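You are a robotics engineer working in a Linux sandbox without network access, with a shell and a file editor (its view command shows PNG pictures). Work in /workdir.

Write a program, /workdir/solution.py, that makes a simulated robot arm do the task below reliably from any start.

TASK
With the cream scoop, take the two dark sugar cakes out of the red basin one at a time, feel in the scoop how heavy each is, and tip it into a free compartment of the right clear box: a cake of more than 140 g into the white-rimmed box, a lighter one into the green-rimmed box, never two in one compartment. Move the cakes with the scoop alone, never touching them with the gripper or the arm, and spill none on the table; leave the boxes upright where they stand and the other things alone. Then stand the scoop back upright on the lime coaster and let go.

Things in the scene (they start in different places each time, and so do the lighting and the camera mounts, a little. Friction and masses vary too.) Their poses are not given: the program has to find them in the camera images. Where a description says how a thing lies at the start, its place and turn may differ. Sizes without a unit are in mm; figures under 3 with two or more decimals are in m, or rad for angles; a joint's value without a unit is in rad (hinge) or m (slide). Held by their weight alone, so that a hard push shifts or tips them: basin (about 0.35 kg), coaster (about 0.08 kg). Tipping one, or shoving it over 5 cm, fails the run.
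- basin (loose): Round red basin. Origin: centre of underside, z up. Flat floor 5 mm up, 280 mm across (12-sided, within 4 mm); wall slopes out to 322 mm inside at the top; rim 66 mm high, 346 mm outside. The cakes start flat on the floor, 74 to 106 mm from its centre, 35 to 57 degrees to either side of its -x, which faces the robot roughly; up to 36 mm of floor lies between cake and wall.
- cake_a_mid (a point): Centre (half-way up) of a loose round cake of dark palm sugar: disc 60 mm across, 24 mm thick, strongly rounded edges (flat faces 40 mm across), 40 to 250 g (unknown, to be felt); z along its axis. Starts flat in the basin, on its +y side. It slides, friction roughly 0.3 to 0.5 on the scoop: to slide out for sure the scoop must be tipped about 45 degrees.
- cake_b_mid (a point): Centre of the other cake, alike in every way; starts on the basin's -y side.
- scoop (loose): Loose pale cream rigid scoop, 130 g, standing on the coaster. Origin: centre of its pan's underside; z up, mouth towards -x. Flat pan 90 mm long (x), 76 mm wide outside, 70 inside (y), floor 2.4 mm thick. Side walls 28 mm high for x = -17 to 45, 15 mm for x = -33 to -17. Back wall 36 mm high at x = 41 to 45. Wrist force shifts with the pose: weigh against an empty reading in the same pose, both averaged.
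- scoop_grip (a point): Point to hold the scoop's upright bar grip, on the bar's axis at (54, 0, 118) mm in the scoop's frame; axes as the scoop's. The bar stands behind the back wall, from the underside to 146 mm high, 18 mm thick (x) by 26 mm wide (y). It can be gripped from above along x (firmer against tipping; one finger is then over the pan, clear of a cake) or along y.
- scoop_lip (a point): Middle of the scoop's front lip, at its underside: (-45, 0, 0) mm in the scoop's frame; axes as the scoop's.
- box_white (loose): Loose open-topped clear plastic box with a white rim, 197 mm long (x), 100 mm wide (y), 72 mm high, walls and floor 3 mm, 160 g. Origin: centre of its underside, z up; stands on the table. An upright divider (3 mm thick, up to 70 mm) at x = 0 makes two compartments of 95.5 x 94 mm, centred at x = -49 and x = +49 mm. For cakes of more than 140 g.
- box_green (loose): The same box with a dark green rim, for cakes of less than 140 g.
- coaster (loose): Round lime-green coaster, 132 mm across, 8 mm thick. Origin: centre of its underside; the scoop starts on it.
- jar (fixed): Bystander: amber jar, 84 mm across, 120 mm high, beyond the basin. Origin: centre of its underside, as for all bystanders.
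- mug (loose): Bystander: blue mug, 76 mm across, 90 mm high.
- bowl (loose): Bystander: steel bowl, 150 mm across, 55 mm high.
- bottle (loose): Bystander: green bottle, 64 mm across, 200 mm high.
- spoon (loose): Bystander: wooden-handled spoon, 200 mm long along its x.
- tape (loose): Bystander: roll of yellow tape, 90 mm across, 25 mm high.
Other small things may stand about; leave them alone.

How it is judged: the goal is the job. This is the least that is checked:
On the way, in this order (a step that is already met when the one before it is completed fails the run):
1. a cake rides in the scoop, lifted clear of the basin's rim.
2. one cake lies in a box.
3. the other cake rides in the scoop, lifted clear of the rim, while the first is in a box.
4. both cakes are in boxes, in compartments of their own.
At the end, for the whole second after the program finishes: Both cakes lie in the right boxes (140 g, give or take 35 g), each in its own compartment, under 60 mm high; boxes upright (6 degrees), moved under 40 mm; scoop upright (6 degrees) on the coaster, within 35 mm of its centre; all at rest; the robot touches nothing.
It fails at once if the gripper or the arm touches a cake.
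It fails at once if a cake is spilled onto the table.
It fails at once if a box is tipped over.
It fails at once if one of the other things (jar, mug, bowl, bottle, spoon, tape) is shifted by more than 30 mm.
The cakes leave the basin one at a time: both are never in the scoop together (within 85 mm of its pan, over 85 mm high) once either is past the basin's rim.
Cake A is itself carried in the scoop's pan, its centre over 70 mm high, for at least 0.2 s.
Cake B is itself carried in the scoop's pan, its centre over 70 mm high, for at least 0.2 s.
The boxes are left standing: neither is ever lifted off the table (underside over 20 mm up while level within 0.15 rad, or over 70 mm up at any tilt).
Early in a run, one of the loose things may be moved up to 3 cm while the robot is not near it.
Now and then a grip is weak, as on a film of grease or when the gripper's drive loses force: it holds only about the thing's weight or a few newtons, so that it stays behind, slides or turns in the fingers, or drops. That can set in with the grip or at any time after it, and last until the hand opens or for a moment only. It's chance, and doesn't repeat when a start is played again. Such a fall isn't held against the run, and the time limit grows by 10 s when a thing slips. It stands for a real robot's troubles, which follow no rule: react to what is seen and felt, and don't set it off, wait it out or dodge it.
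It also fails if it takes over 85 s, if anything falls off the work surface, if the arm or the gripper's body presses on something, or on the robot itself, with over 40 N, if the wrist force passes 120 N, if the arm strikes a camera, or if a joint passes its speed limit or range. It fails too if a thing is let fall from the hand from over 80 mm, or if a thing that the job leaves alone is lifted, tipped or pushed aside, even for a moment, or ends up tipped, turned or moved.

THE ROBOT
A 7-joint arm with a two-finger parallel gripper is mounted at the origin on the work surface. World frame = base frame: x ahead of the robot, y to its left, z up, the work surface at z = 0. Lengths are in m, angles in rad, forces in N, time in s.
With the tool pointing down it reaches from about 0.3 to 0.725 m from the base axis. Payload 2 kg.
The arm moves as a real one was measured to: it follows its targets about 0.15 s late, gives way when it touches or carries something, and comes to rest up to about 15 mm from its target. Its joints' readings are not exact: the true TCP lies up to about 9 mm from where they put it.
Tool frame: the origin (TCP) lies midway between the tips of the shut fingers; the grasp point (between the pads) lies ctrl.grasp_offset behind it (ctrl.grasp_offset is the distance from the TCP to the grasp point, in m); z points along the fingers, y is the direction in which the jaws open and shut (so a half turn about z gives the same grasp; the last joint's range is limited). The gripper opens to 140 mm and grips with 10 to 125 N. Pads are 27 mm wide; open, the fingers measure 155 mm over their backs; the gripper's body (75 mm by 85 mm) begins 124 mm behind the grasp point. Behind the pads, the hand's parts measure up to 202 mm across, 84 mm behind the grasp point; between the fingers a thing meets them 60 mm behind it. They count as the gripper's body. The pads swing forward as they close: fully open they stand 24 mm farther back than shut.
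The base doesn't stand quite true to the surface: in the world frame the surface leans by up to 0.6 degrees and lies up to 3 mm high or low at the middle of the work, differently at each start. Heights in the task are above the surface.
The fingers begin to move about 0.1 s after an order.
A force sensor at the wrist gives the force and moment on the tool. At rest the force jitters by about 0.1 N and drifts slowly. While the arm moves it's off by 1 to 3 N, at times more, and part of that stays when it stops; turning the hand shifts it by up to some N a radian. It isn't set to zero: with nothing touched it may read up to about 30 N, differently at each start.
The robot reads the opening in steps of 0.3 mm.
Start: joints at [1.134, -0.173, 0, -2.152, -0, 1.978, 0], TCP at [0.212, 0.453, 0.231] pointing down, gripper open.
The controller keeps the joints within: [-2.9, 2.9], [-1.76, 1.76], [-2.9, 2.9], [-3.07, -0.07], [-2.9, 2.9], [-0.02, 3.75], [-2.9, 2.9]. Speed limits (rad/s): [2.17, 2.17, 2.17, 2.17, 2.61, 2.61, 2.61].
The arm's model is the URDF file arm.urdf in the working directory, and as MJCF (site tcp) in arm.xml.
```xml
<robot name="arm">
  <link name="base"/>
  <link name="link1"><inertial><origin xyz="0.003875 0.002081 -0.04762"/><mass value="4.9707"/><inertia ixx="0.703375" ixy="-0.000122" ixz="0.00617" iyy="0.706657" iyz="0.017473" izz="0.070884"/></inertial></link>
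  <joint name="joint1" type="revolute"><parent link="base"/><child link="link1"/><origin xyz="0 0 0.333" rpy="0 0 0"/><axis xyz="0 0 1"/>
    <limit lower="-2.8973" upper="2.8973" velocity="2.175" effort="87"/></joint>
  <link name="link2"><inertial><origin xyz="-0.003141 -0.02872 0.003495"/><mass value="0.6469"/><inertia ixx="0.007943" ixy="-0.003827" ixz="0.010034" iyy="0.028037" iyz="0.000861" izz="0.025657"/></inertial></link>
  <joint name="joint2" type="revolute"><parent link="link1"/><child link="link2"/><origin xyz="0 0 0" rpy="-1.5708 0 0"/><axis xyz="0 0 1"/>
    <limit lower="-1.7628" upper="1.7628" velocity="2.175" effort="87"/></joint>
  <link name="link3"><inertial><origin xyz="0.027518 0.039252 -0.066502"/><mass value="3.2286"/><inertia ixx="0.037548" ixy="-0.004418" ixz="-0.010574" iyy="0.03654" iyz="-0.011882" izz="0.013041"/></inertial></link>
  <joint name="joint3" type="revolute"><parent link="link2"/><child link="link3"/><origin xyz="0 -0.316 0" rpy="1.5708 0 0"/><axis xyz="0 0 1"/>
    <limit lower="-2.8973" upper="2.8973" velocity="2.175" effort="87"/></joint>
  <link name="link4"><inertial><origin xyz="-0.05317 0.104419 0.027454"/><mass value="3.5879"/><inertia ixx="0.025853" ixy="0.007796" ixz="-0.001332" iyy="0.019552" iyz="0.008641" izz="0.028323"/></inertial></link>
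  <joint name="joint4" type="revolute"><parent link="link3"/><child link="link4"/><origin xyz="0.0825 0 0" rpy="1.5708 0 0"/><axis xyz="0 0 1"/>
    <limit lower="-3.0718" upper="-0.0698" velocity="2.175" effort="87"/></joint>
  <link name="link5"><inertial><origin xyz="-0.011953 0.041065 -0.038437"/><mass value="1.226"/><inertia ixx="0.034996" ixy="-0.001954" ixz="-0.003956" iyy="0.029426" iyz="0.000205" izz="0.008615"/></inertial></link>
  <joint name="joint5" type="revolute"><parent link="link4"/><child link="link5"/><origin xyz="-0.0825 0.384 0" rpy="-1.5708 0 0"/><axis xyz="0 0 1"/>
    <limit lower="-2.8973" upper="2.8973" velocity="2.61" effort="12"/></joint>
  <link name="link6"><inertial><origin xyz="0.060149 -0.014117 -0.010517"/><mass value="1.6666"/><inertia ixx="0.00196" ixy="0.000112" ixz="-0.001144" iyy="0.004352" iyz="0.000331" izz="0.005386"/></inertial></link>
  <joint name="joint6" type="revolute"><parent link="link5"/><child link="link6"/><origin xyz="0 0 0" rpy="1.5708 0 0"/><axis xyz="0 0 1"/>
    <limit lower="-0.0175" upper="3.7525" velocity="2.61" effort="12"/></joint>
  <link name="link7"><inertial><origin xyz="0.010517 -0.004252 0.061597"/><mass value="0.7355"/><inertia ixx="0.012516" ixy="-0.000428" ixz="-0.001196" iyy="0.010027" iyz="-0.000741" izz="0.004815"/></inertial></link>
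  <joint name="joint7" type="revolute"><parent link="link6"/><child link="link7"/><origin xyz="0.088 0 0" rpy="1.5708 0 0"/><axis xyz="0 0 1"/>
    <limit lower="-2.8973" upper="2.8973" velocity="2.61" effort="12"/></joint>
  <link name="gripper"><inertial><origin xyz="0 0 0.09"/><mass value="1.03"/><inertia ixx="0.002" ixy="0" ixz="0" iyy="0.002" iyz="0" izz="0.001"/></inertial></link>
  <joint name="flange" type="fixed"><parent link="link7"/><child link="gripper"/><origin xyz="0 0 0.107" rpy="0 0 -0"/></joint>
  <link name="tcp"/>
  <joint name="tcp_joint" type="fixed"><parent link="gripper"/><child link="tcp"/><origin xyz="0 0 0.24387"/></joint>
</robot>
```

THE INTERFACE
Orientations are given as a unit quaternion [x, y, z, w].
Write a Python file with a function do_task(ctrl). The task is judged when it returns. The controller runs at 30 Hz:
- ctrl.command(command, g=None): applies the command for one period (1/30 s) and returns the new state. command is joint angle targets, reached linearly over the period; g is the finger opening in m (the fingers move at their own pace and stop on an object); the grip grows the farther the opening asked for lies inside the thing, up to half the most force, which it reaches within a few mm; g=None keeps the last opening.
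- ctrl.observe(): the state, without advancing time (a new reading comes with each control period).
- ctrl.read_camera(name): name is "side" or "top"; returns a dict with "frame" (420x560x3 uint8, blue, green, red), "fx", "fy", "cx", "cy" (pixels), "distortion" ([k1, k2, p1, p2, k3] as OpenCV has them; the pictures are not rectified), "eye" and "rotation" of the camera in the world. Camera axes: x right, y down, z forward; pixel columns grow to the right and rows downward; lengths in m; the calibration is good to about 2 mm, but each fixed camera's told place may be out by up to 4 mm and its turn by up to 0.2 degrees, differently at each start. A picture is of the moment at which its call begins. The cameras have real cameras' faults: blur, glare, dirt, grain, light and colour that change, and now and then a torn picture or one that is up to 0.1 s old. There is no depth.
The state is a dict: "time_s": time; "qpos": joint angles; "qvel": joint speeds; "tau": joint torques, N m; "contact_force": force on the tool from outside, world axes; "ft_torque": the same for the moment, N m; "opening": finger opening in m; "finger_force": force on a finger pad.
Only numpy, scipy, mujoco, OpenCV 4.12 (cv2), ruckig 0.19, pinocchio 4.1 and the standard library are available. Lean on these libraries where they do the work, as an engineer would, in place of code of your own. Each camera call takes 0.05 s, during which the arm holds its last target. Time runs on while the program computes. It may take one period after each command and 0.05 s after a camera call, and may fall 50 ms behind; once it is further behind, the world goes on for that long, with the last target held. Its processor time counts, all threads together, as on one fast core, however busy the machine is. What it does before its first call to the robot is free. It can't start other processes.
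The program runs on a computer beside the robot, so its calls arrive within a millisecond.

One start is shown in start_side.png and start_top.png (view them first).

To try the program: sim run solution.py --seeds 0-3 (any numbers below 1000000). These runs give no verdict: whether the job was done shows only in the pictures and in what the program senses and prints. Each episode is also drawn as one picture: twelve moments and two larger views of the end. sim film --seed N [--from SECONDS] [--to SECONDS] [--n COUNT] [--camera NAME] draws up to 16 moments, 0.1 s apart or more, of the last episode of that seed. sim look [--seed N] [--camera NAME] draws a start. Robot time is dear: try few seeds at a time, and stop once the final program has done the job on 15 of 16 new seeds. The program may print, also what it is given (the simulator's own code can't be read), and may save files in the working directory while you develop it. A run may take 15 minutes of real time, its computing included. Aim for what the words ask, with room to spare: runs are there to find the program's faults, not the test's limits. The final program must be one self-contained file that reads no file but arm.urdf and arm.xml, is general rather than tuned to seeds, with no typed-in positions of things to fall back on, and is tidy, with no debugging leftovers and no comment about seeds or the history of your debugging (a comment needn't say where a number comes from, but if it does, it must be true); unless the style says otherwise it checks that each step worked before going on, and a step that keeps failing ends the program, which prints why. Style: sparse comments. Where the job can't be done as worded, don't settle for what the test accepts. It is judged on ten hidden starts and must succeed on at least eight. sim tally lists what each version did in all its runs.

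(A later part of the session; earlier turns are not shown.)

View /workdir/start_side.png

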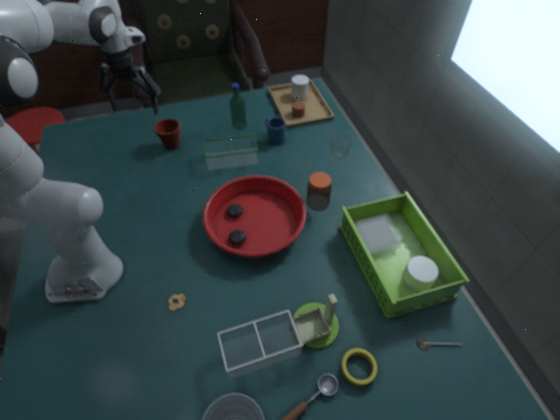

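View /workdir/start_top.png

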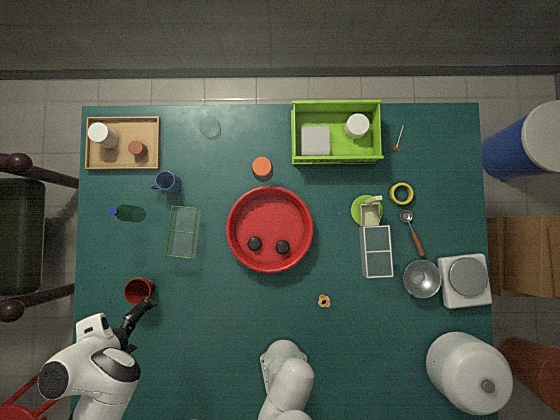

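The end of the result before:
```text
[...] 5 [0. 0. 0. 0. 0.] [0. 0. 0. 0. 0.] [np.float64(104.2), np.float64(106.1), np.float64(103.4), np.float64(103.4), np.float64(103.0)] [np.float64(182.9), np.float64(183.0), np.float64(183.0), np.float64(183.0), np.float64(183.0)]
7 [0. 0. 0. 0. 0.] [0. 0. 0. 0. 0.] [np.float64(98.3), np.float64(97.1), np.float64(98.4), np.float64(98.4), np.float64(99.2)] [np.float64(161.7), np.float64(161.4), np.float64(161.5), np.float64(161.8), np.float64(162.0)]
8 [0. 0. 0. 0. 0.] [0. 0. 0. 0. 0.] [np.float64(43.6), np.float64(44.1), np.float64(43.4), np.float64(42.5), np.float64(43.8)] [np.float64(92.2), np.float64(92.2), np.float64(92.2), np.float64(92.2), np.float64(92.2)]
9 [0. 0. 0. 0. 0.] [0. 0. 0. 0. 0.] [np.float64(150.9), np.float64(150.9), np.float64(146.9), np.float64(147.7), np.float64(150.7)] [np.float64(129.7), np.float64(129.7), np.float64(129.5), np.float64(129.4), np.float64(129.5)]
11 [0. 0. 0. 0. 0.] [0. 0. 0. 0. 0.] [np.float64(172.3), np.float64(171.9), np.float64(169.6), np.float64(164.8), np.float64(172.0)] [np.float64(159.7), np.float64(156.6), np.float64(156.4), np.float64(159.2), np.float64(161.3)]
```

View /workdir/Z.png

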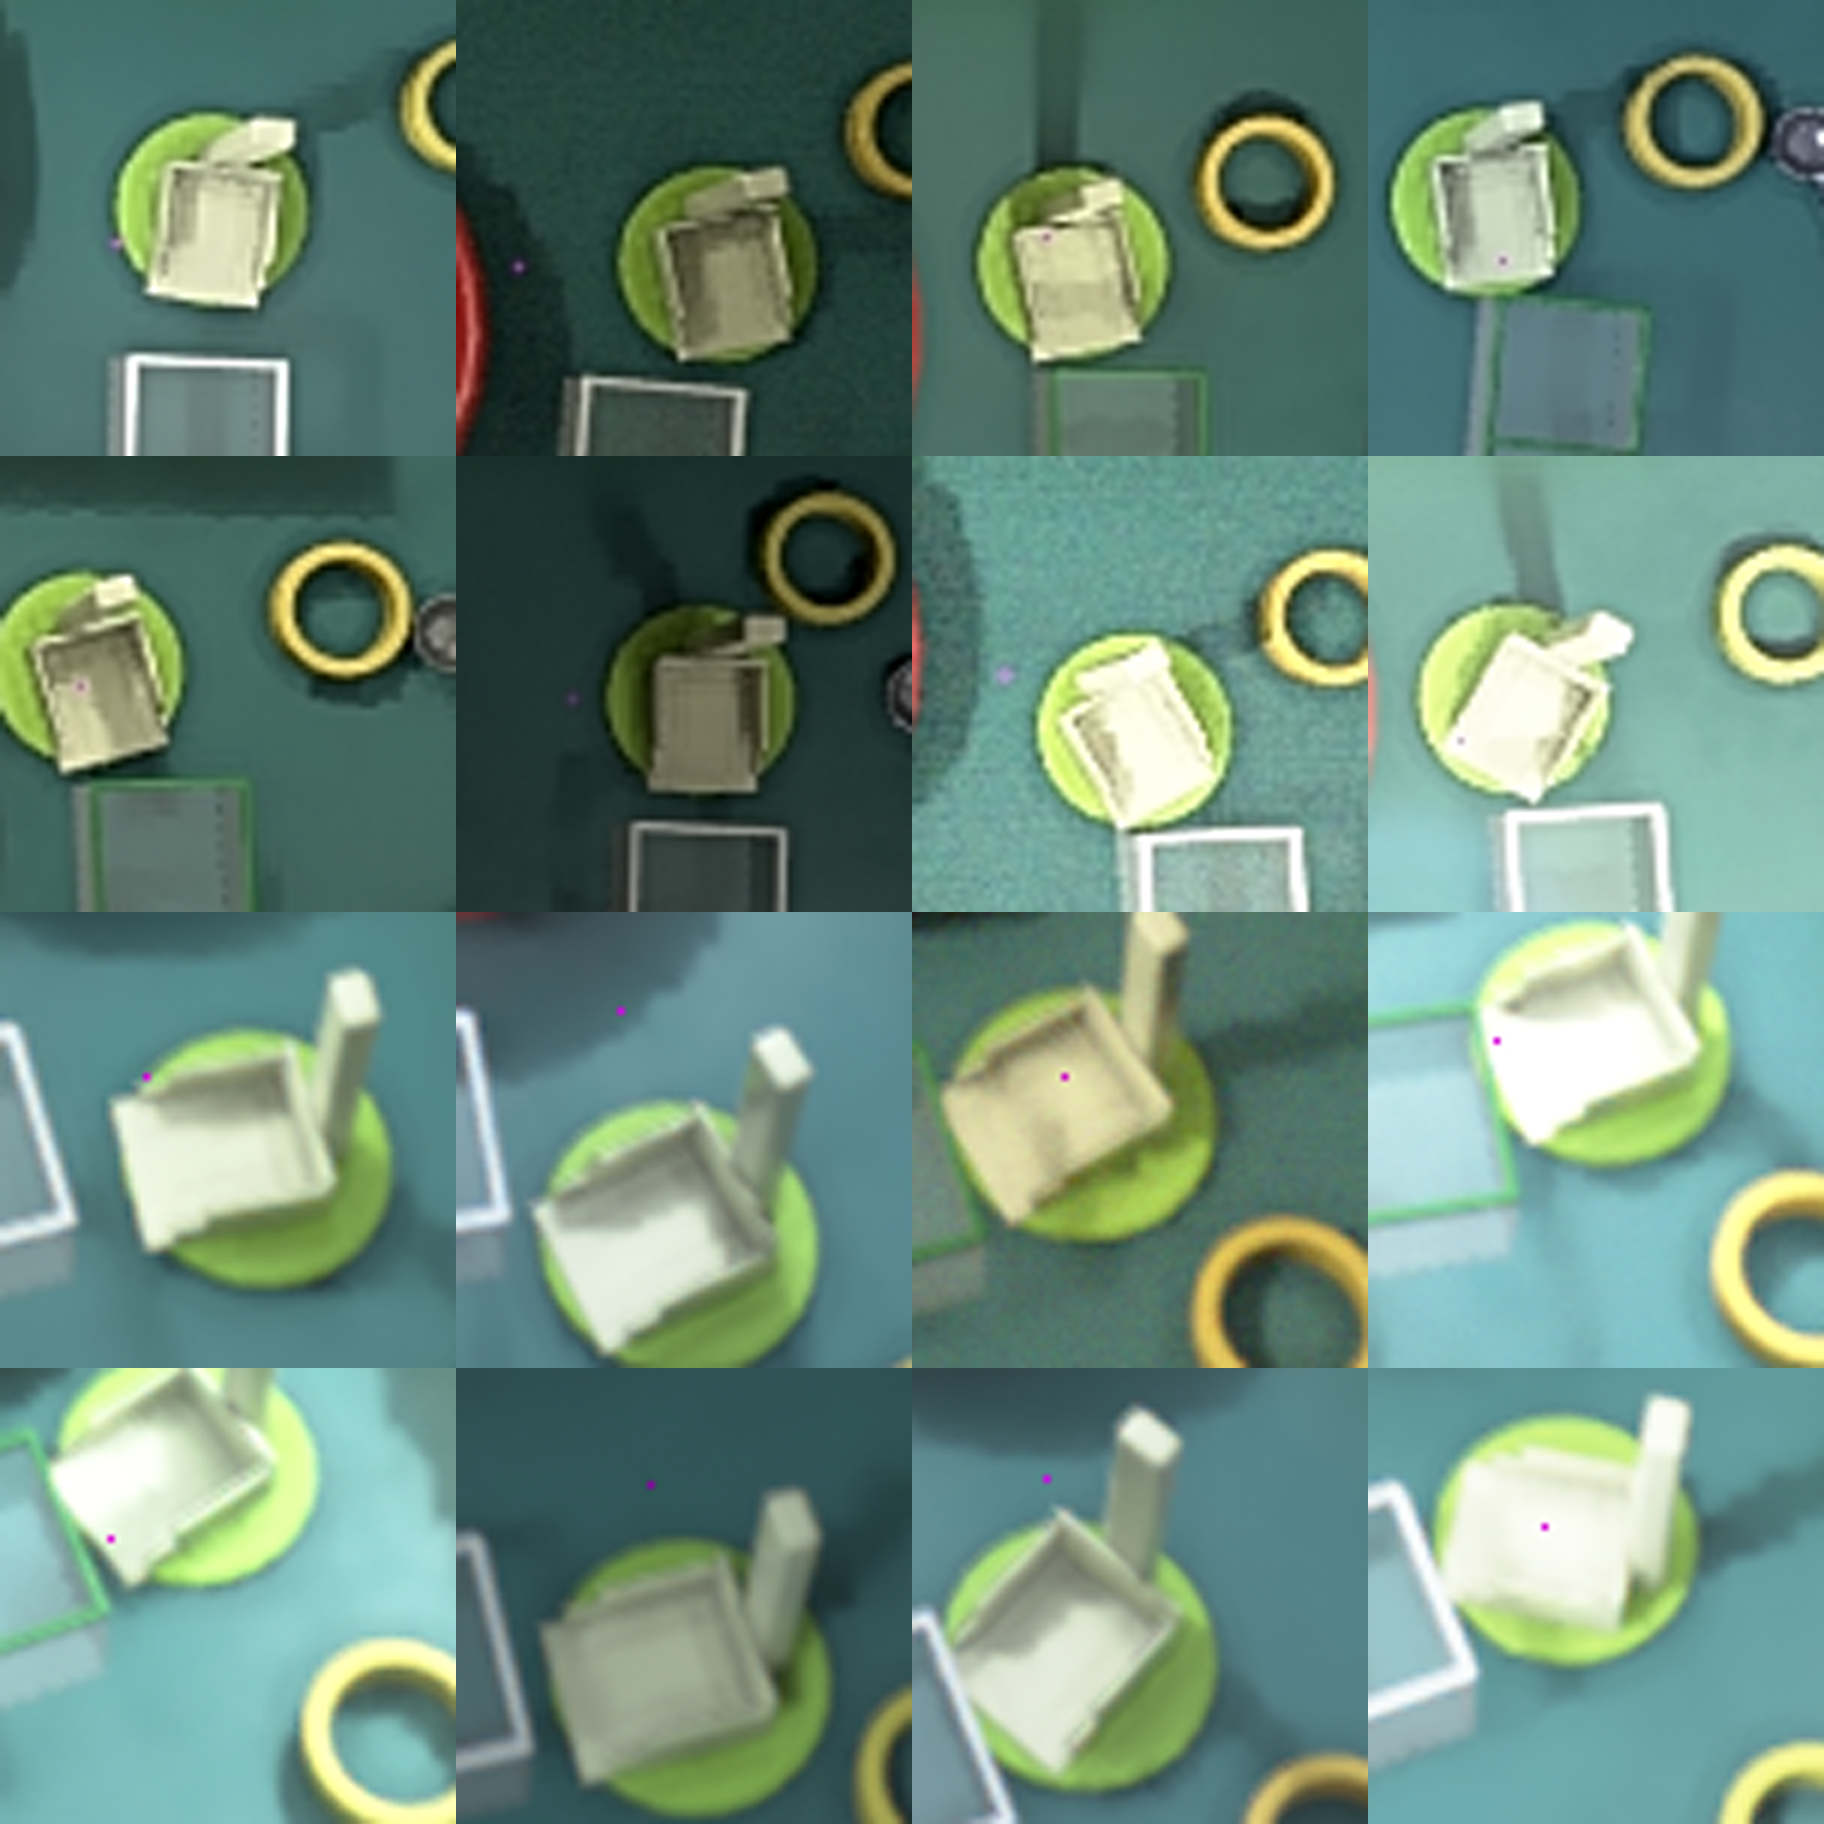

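```bash
cd /workdir; cat > vis.py <<'E'
import itertools

import cv2
import mujoco
import numpy as np
from scipy.spatial.transform import Rotation

cv2.setNumThreads(1)

BASIN_RIM_R, BASIN_RIM_Z, BASIN_FLOOR_R, BASIN_FLOOR_Z = 0.173, 0.066, 0.140, 0.005
CAKE_R, CAKE_H = 0.030, 0.024
BOX_L, BOX_W, BOX_H, CELL_X = 0.197, 0.100, 0.072, 0.049
COASTER_R, COASTER_H = 0.066, 0.008
LIP = np.array([-0.045, 0.0, 0.0])
SCOOP_PARTS = np.array([  # x, y and z ranges of floor, side walls, back wall and bar
    [[-45, 45], [-38, 38], [0, 2.4]],
    [[-17, 45], [35, 38], [0, 28]], [[-17, 45], [-38, -35], [0, 28]],
    [[-33, -17], [35, 38], [0, 15]], [[-33, -17], [-38, -35], [0, 15]],
    [[41, 45], [-38, 38], [0, 36]],
    [[45, 63], [-13, 13], [0, 146]]]) / 1000
SCOOP_CORNERS = np.array([list(itertools.product(*part)) for part in SCOOP_PARTS])
WORK_CENTRE, WORK_HALF = (0.48, 0.0), (0.34, 0.62)


class Failure(Exception):
    pass


# ---------------------------------------------------------------- geometry

def pose(p=(0, 0, 0), yaw=0.0, pitch=0.0, roll=0.0):
    T = np.eye(4)
    T[:3, :3] = Rotation.from_euler("ZYX", [yaw, pitch, roll]).as_matrix()
    T[:3, 3] = p
    return T


def apply(T, points):
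    return np.asarray(points) @ T[:3, :3].T + T[:3, 3]


def shifted(T, d):
    T = T.copy()
    T[:3, 3] += d
    return T


def yaw_of(T):
    return np.arctan2(-T[0, 1], T[1, 1])


def wrap(angle):
    return (angle + np.pi) % (2 * np.pi) - np.pi


def heading(yaw):
    return np.array([np.cos(yaw), np.sin(yaw)])


def turn_between(A, B):
    return Rotation.from_matrix(B[:3, :3] @ A[:3, :3].T).as_rotvec()


# ---------------------------------------------------------------- vision

class View:
    """The median of a few pictures from one camera, with its projection."""

    def __init__(self, shots, shift=(0, 0, 0)):
        s = shots[0]
        frames = [shot["frame"] for shot in shots]
        image = frames[0]
        if len(frames) == 3:
            a, b, c = frames
            image = np.maximum(np.minimum(a, b), np.minimum(np.maximum(a, b), c))
        self.image = image.astype(np.float32)
        self.eye = np.asarray(s["eye"]) + shift
        self.R = Rotation.from_quat(s["rotation"]).as_matrix()
        self.f, self.c = np.array([s["fx"], s["fy"]]), np.array([s["cx"], s["cy"]])
        self.distortion = np.asarray(s["distortion"])

    def project(self, points):
        p = (points - self.eye) @ self.R
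        xy = p[..., :2] / p[..., 2:]
        if self.distortion.any():
            k1, k2, p1, p2, k3 = self.distortion
            r2 = (xy ** 2).sum(-1, keepdims=True)
            xy = (xy * (1 + r2 * (k1 + r2 * (k2 + r2 * k3)) + 2 * (xy @ [p2, p1])[..., None])
                  + r2 * [p2, p1])
        return xy * self.f + self.c

    def sample(self, uv):
        return cv2.remap(self.image, uv.astype(np.float32), None, cv2.INTER_LINEAR,
                         borderMode=cv2.BORDER_REPLICATE)

    def plan(self, z, centre, half, step):
        """The picture laid onto the plane at height z; rows run along x, columns along y."""
        x, y = grid(half, step)
        return self.sample(self.project(np.dstack([x + centre[0], y + centre[1], np.full_like(x, z)])))


def grid(half, step):
    nx, ny = np.round(np.broadcast_to(half, 2) / step).astype(int)
    return np.mgrid[-nx:nx + 1, -ny:ny + 1] * step


def log_colours(image):
    return cv2.split(np.log(image + 12))


def ramp(x, lo, hi):
    return np.clip((x - lo) / (hi - lo), 0, 1)


def ridges(x, step):
    n = int(0.022 / step) | 1
    x = cv2.GaussianBlur(x, (0, 0), 0.002 / step)
    return cv2.morphologyEx(x, cv2.MORPH_TOPHAT, cv2.getStructuringElement(cv2.MORPH_ELLIPSE, (n, n)))


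def redness(image, step):
    b, g, r = log_colours(image)
    return ramp(r - np.maximum(g, b), -0.1, 0.35)


def limeness(image, step):
    b, g, r = log_colours(image)
    return ramp(np.minimum(g, r + 0.25) - b, 0.0, 0.45) * ramp(g - r, -0.15, -0.03)


def darkness(image, step):
    b, g, r = log_colours(image)
    red = r - np.maximum(g, b)
    level = max(np.percentile(red, 70), 0.2)
    return 1 - ramp(red, 0.15 * level, 0.85 * level)


def white_lines(image, step):
    return np.tanh(ridges(log_colours(image)[2], step) / 0.5)


def green_lines(image, step):
    b, g, r = log_colours(image)
    return np.tanh(ridges(g - 0.75 * b - 0.25 * r, step) / 0.12)


def contrast(inside, outside):
    return (inside / inside.sum() - outside / outside.sum()).astype(np.float32)


def disc(radius, inner, outer):
    def template(step, yaw):
        r = np.hypot(*grid(radius + outer + step, step))
        within = lambda edge: ramp(r, edge + step / 2, edge - step / 2)
        return contrast(within(radius) - within(radius - inner), within(radius + outer) - within(radius))
    return template


def box_rim(step, yaw):
    x, y = grid(0.125, step)
    u, v = np.abs(x * np.cos(yaw) + y * np.sin(yaw)), np.abs(y * np.cos(yaw) - x * np.sin(yaw))
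    outline = np.maximum(u - (BOX_L / 2 - 0.0015), v - (BOX_W / 2 - 0.0015))
    d = np.where(outline < 0, np.minimum(-outline, u), outline)
    return contrast(np.exp(-(d / 0.004) ** 2), np.exp(-((d - 0.012) / 0.004) ** 2))


def peak(scores):
    """Best score and its sub-pixel offset from the middle of the map."""
    at = np.array(np.unravel_index(scores.argmax(), scores.shape))
    fine = at.astype(float)
    for axis, e in enumerate(np.eye(2, dtype=int)):
        if 0 < at[axis] < scores.shape[axis] - 1:
            a, b, c = (scores[tuple(at + k * e)] for k in (-1, 0, 1))
            fine[axis] += 0.5 * (c - a) / max(2 * b - a - c, 1e-9)
    return float(scores.max()), fine - (np.array(scores.shape) - 1) / 2


def match(views, feature, template, z, centre, reach, step, yaws=(0.0,), allowed=None):
    """Best (score, xy, yaw) of a flat template at height z within reach of centre."""
    margin = (template(step, 0.0).shape[0] - 1) / 2 * step
    reach = np.round(np.broadcast_to(reach, 2) / step) * step
    seen = np.mean([feature(v.plan(z, centre, reach + margin, step), step) for v in views], 0)
    mask = 1 if allowed is None else allowed(np.dstack(grid(reach, step)) + centre)
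    found = [(*peak(cv2.matchTemplate(seen.astype(np.float32), template(step, yaw), cv2.TM_CCORR) * mask), yaw)
             for yaw in yaws]
    score, offset, yaw = max(found, key=lambda f: f[0])
    return score, centre + offset * step, yaw


def farther(point, distance):
    return lambda xy: np.linalg.norm(xy - point, axis=-1) > distance


def find_basin(views, near=None):
    if near is None:
        near = match(views, redness, disc(BASIN_RIM_R, 0.1, 0.03), BASIN_RIM_Z, WORK_CENTRE, WORK_HALF, 0.008)[1]
    return match(views, redness, disc(BASIN_RIM_R, 0.012, 0.012), BASIN_RIM_Z, near, 0.045, 0.003)[:2]


def find_coaster(views, near=None):
    ring = disc(COASTER_R, 0.012, 0.012)
    if near is None:
        near = match(views, limeness, ring, COASTER_H, WORK_CENTRE, WORK_HALF, 0.005)[1]
    return match(views, limeness, ring, COASTER_H, near, 0.045, 0.002)[:2]


def find_box(views, lines, near=None, allowed=None):
    if near is None:
        near = match(views, lines, box_rim, BOX_H, WORK_CENTRE, WORK_HALF, 0.005,
                     np.radians(np.arange(-90, 90, 5)), allowed)[1:]
    else:
        near = match(views, lines, box_rim, BOX_H, near[0], 0.045, 0.004, near[1] + np.radians(np.arange(-20, 21, 4)))[1:]
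    return match(views, lines, box_rim, BOX_H, near[0], 0.01, 0.0025, near[1] + np.radians(np.arange(-4, 5)))


def find_cakes(views, basin):
    cakes = []
    for _ in range(2):
        allowed = lambda xy: ~farther(basin, 0.125)(xy) & np.all([farther(c, 0.05)(xy) for c in cakes], 0)
        score, xy, _ = match(views, darkness, disc(CAKE_R, 0.02, 0.01), BASIN_FLOOR_Z + CAKE_H / 2,
                             basin, 0.13, 0.0025, allowed=allowed)
        if score > 0.4:
            cakes.append(xy)
    return cakes


def scoop_edges():
    points, tangents = [], []
    for corners in SCOOP_CORNERS:
        for a, b in itertools.combinations(corners, 2):
            length = np.linalg.norm(b - a)
            if np.count_nonzero(b - a) == 1 and length > 0.005:
                n = round(length / 0.006)
                points += [a + (b - a) * (k + 0.5) / n for k in range(n)]
                tangents += [(b - a) / length] * n
    return np.array(points), np.array(tangents)


EDGE_POINTS, EDGE_TANGENTS = scoop_edges()


def silhouette(view, T, top):
    """Points of the scoop's outline below the height top, with their outward normals in the picture."""
    corners = view.project(apply(T, SCOOP_CORNERS))
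    origin = corners.min((0, 1)) - 3
    mask = np.zeros((4 * (corners.max((0, 1)) + 3 - origin)).astype(int)[::-1], np.uint8)
    for part in corners:
        cv2.fillConvexPoly(mask, cv2.convexHull(np.round(4 * (part - origin)).astype(np.int32)), 1)
    uv = view.project(apply(T, EDGE_POINTS))
    along = view.project(apply(T, EDGE_POINTS + 0.001 * EDGE_TANGENTS)) - uv
    normals = along[:, ::-1] * [1, -1] / (np.linalg.norm(along, axis=1, keepdims=True) + 1e-9)
    ahead, behind = (mask[tuple(np.round(4 * (uv + s * normals - origin)).astype(int).T[::-1])].astype(int)
                     for s in (0.5, -0.5))
    keep = (ahead != behind) & (EDGE_POINTS[:, 2] < top)
    return EDGE_POINTS[keep], (normals * (behind - ahead)[:, None])[keep]


def outline_score(view, world_points, normals, width):
    """How well each candidate outline parts cream inside from something else outside, 0 to 1."""
    uv = view.project(world_points)
    inside, outside = (np.log(view.sample(uv + s * width * normals) + 25) for s in (-1, 1))
    step = inside - outside
    edge = np.sqrt((step ** 2).sum(-1))
    b, g, r = np.moveaxis(inside, -1, 0)
    cream = ramp(np.abs(r - g), 0.4, 0.12) * ramp(g - b, 0.7, 0.35) * ramp(r - b, -0.3, -0.05)
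    paler = np.where(inside.min(-1) > outside.min(-1), 1.0, 0.5)
    return (edge / (edge + 0.25) * (0.3 + 0.7 * cream) * paler).mean(-1)


def fit_scoop(views, T, spread, top=1.0, rounds=7, pivot=(0, 0, 0)):
    """Refines the scoop's pose; spread is the doubt in world x, y, z and in turns about the scoop's axes."""
    rng = np.random.default_rng(0)
    spread, pivot = np.asarray(spread, float), np.asarray(pivot, float)

    def poses(d):
        R = T[:3, :3] @ Rotation.from_rotvec(d[:, 3:]).as_matrix()
        return R, apply(T, pivot) + d[:, :3] - R @ pivot

    mean, root, fitted = np.zeros(6), np.eye(6), T.copy()
    for k in range(rounds):
        tries = mean + rng.standard_normal((160, 6)) @ root.T
        tries[0] = mean
        R, p = poses(tries * spread)
        scores = 0
        for view in views:
            points, normals = silhouette(view, fitted, top)
            world = points @ R.transpose(0, 2, 1) + p[:, None]
            scores += outline_score(view, world, normals, 2.0 if k < 2 else 1.2) / len(views)
        best = np.argsort(0.004 * (tries ** 2).sum(1) - scores)[:16]
        mean = tries[best].mean(0)
        root = np.linalg.cholesky(0.8 * np.cov(tries[best].T) + 0.2 * root @ root.T)
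        fitted[:3, :3], fitted[:3, 3] = (x[0] for x in poses(mean[None] * spread))
    return float(scores[best].mean()), fitted


def find_scoop(views, near, z, reach):
    """Pose of the scoop standing upright at height z within reach of near."""
    offsets = np.dstack([*grid(reach, 0.007), grid(reach, 0.007)[0] * 0]).reshape(-1, 1, 3)
    found = []
    for yaw in np.radians(np.arange(0, 360, 12)):
        T = pose((*near, z), yaw)
        scores = 0
        for view in views:
            points, normals = silhouette(view, T, 1.0)
            scores += outline_score(view, apply(T, points[::3]) + offsets, normals[::3], 2.0)
        found.append((scores.max(), shifted(T, offsets[scores.argmax(), 0])))
    found.sort(key=lambda f: -f[0])
    return max((fit_scoop(views, T, [0.005, 0.005, 0.001, 0, 0, 0.1], rounds=5) for _, T in found[:3]),
               key=lambda f: f[0])
E
cat > tv.py <<'E'
import pickle,time,sys
from vis import *
def draw(v,items,k=3):
    im=cv2.resize(np.clip(v.image,0,255).astype(np.uint8),None,fx=k,fy=k,interpolation=cv2.INTER_CUBIC)
    for P in items:
        for u in v.project(np.array(P)): cv2.circle(im,tuple(np.round((u+.5)*k-.5).astype(int)),1,(255,0,255),-1)
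    return im
a=np.linspace(0,6.28,40)
circ=lambda c,r,z:np.c_[c[0]+r*np.cos(a),c[1]+r*np.sin(a),a*0+z]
def boxp(b): return apply(pose((*b[1],BOX_H),b[2]),[[x*BOX_L/2,y*BOX_W/2,0] for x in(-1,0,1) for y in np.linspace(-1,1,5)])
if __name__=='__main__':
  O=[]
  np.set_printoptions(precision=3,suppress=True,linewidth=200)
  for i in range(12):
    d=pickle.load(open(f'data/s{i}.pkl','rb'))
    top,side=View(d['top'][:3]),View(d['side'][:3]); V=[top,side]
    t=[time.process_time()]
    sb,b=find_basin([top]); sb2,b2=find_basin([side],b)
    top.eye[:2]+=(b2-b)/2; side.eye[:2]-=(b2-b)/2; db=b2-b; b=(b+b2)/2;t.append(time.process_time())
    sc,c=find_coaster(V);t.append(time.process_time())
    w=find_box(V,white_lines); g=find_box(V,green_lines,allowed=farther(w[1],.1));t.append(time.process_time())
    ck=find_cakes([top],b);ck2=find_cakes([side],b);t.append(time.process_time())
    ss,T=find_scoop(V,c,COASTER_H,.028);t.append(time.process_time())
    print(i,'basin %.2f %.2f'%(sb,sb2),b,db,'coaster %.2f'%sc,c,'w %.2f'%w[0],w[1],round(w[2],2),'g %.2f'%g[0],g[1],round(g[2],2),'scoop %.2f'%ss,T[:2,3]-c,round(yaw_of(T),2),np.diff(t))
    print('    cakes',sorted([tuple((x-b).round(3).tolist()) for x in ck],key=lambda x:x[1]),sorted([tuple((x-b).round(3).tolist()) for x in ck2],key=lambda x:x[1]), 'single', [(round(r[0],2),r[1]-q[1]) for v in V for q,l in((w,white_lines),(g,green_lines)) for r in [find_box([v],l,q[1:])]])
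    ims=[]
    for v in V:
        im=draw(v,[circ(b,.173,.066),circ(c,.066,.008),boxp(w),boxp(g)]+[circ(x,.03,.017)[::3] for x in ck]+[apply(T,silhouette(v,T,1)[0])],5)
        u=(v.project(np.array([*c,.04]))*5).astype(int); ims.append(im[u[1]-150:u[1]+150,u[0]-150:u[0]+150])
    O.append(np.hstack(ims))
  cv2.imwrite('Z.png',np.vstack([np.hstack(O[i:i+3]) for i in range(0,12,3)]))
E
python tv.py
```

View /workdir/Z.png

```text
0 basin 0.83 0.79 [0.606 0.028] [-0.004 -0.005] coaster 0.61 [ 0.598 -0.313] w 0.59 [ 0.395 -0.291] -0.03 g 0.48 [0.504 0.327] -0.05 scoop 0.60 [-0.02   0.003] -0.14 [0.048 0.041 0.19  0.014 0.239]
    cakes [(-0.078, -0.061), (-0.049, 0.077)] [(-0.077, -0.055), (-0.048, 0.083)] single [(0.66, array([-0.001, -0.001])), (0.5, array([-0.   , -0.001])), (0.6, array([0.002, 0.002])), (0.49, array([0.   , 0.002]))]
1 basin 0.89 0.83 [0.578 0.041] [-0.001 -0.012] coaster 0.68 [ 0.608 -0.289] w 0.46 [ 0.398 -0.3  ] -0.02 g 0.50 [0.465 0.393] -0.05 scoop 0.53 [-0.013 -0.005] -0.07 [0.023 0.028 0.183 0.013 0.234]
    cakes [(-0.035, -0.09), (-0.088, 0.037)] [(-0.031, -0.082), (-0.085, 0.045)] single [(0.53, array([-0.   , -0.002])), (0.69, array([-0.   , -0.001])), (0.48, array([0.   , 0.003])), (0.38, array([0.   , 0.004]))]
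2 basin 0.88 0.83 [ 0.52  -0.015] [ 0.003 -0.005] coaster 0.68 [ 0.564 -0.347] w 0.62 [ 0.386 -0.286] -0.09 g 0.49 [0.461 0.31 ] -0.12 scoop 0.55 [-0.014 -0.001] 0.15 [0.017 0.025 0.182 0.015 0.248]
    cakes [(-0.068, -0.049), (-0.054, 0.09)] [(-0.068, -0.042), (-0.052, 0.097)] single [(0.69, array([-0.   , -0.001])), (0.69, array([-0.   , -0.002])), (0.61, array([0.   , 0.002])), (0.4, array([0.001, 0.005]))]
3 basin 0.86 0.77 [0.576 0.005] [ 0.    -0.005] coaster 0.58 [ 0.584 -0.289] w 0.58 [ 0.42  -0.331] 0.05 g 0.59 [0.469 0.384] -0.03 scoop 0.50 [-0.015  0.005] 0.06 [0.018 0.016 0.171 0.013 0.256]
    cakes [(-0.088, -0.045), (-0.047, 0.089)] [(-0.084, -0.04), (-0.042, 0.094)] single [(0.69, array([-0.001, -0.002])), (0.7, array([-0.001, -0.   ])), (0.58, array([0.001, 0.002])), (0.49, array([0.001, 0.   ]))]
4 basin 0.88 0.80 [0.523 0.008] [-0.001 -0.006] coaster 0.53 [ 0.563 -0.278] w 0.54 [0.415 0.359] 0.05 g 0.66 [ 0.391 -0.294] -0.03 scoop 0.55 [-0.018 -0.003] 0.17 [0.019 0.017 0.171 0.012 0.255]
    cakes [(-0.069, -0.069), (-0.082, 0.068)] [(-0.065, -0.063), (-0.079, 0.075)] single [(0.68, array([ 0.   , -0.002])), (0.7, array([-0.001, -0.003])), (0.47, array([-0.   ,  0.004])), (0.73, array([0.   , 0.002]))]
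5 basin 0.90 0.75 [0.5   0.066] [-0.001 -0.005] coaster 0.61 [ 0.602 -0.25 ] w 0.31 [0.418 0.378] 0.07 g 0.67 [ 0.435 -0.285] -0.1 scoop 0.59 [-0.012 -0.002] 0.08 [0.02  0.02  0.214 0.016 0.307]
    cakes [(-0.081, -0.043), (-0.067, 0.073)] [(-0.11, 0.024), (-0.068, 0.083)] single [(0.51, array([ 0.   , -0.001])), (0.67, array([-0.   , -0.001])), (0.23, array([-0.001,  0.009])), (0.7, array([0.   , 0.001]))]
6 basin 0.88 0.82 [ 0.576 -0.01 ] [0.    0.002] coaster 0.64 [ 0.575 -0.334] w 0.49 [0.42  0.356] 0.05 g 0.65 [ 0.384 -0.37 ] -0.02 scoop 0.53 [-0.016 -0.011] -0.28 [0.022 0.019 0.218 0.016 0.313]
    cakes [(-0.07, -0.063), (-0.039, 0.074)] [(-0.07, -0.055), (-0.037, 0.082)] single [(0.68, array([-0.001, -0.002])), (0.71, array([ 0.   , -0.003])), (0.45, array([0.001, 0.005])), (0.76, array([-0.   ,  0.003]))]
7 basin 0.88 0.78 [0.524 0.019] [-0.002 -0.   ] coaster 0.57 [ 0.593 -0.228] w 0.54 [0.468 0.353] 0.1 g 0.70 [ 0.417 -0.277] 0.05 scoop 0.50 [-0.018 -0.009] 0.26 [0.023 0.02  0.217 0.019 0.322]
    cakes [(-0.064, -0.054), (-0.055, 0.077)] [(-0.064, -0.048), (-0.056, 0.083)] single [(0.75, array([-0.   , -0.002])), (0.7, array([-0.   , -0.002])), (0.47, array([0.   , 0.005])), (0.75, array([0.   , 0.002]))]
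8 basin 0.85 0.85 [0.522 0.023] [-0.001 -0.008] coaster 0.61 [ 0.577 -0.338] w 0.57 [ 0.39  -0.325] -0.02 g 0.67 [0.462 0.293] 0.03 scoop 0.53 [-0.02  -0.004] -0.01 [0.023 0.021 0.218 0.016 0.26 ]
    cakes [(-0.061, -0.08), (-0.064, 0.05)] [(-0.059, -0.073), (-0.064, 0.057)] single [(0.71, array([-0.001, -0.003])), (0.74, array([-0.   , -0.001])), (0.65, array([0.001, 0.004])), (0.63, array([0.   , 0.001]))]
9 basin 0.87 0.84 [0.593 0.003] [-0.009 -0.005] coaster 0.61 [ 0.551 -0.321] w 0.49 [ 0.385 -0.365] 0.07 g 0.53 [0.396 0.373] 0.05 scoop 0.52 [-0.013  0.   ] 0.54 [0.023 0.021 0.237 0.02  0.312]
    cakes [(-0.055, -0.081), (-0.075, 0.059)] [(-0.054, -0.077), (-0.074, 0.064)] single [(0.52, array([-0.002, -0.002])), (0.58, array([ 0.   , -0.001])), (0.57, array([0.002, 0.002])), (0.49, array([-0.   ,  0.002]))]
10 basin 0.88 0.81 [ 0.52  -0.047] [0.003 0.001] coaster 0.62 [ 0.617 -0.286] w 0.36 [0.417 0.328] 0.09 g 0.59 [ 0.417 -0.325] 0.1 scoop 0.64 [-0.016 -0.007] 0.05 [0.023 0.02  0.22  0.018 0.317]
    cakes [(-0.078, -0.04), (-0.051, 0.072)] [(-0.075, -0.037), (-0.049, 0.075)] single [(0.47, array([ 0.   , -0.001])), (0.7, array([-0.   , -0.001])), (0.32, array([-0.   ,  0.005])), (0.53, array([0.   , 0.002]))]
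11 basin 0.84 0.82 [0.568 0.008] [ 0.003 -0.005] coaster 0.50 [ 0.577 -0.265] w 0.48 [ 0.401 -0.304] 0.07 g 0.48 [0.443 0.289] 0.12 scoop 0.57 [-0.016 -0.005] -0.48 [0.023 0.021 0.2   0.013 0.256]
    cakes [(-0.045, -0.079), (-0.069, 0.06)] [(-0.043, -0.072), (-0.068, 0.066)] single [(0.47, array([-0.001, -0.002])), (0.53, array([-0.001, -0.002])), (0.55, array([0.001, 0.002])), (0.49, array([0.   , 0.002]))]
```

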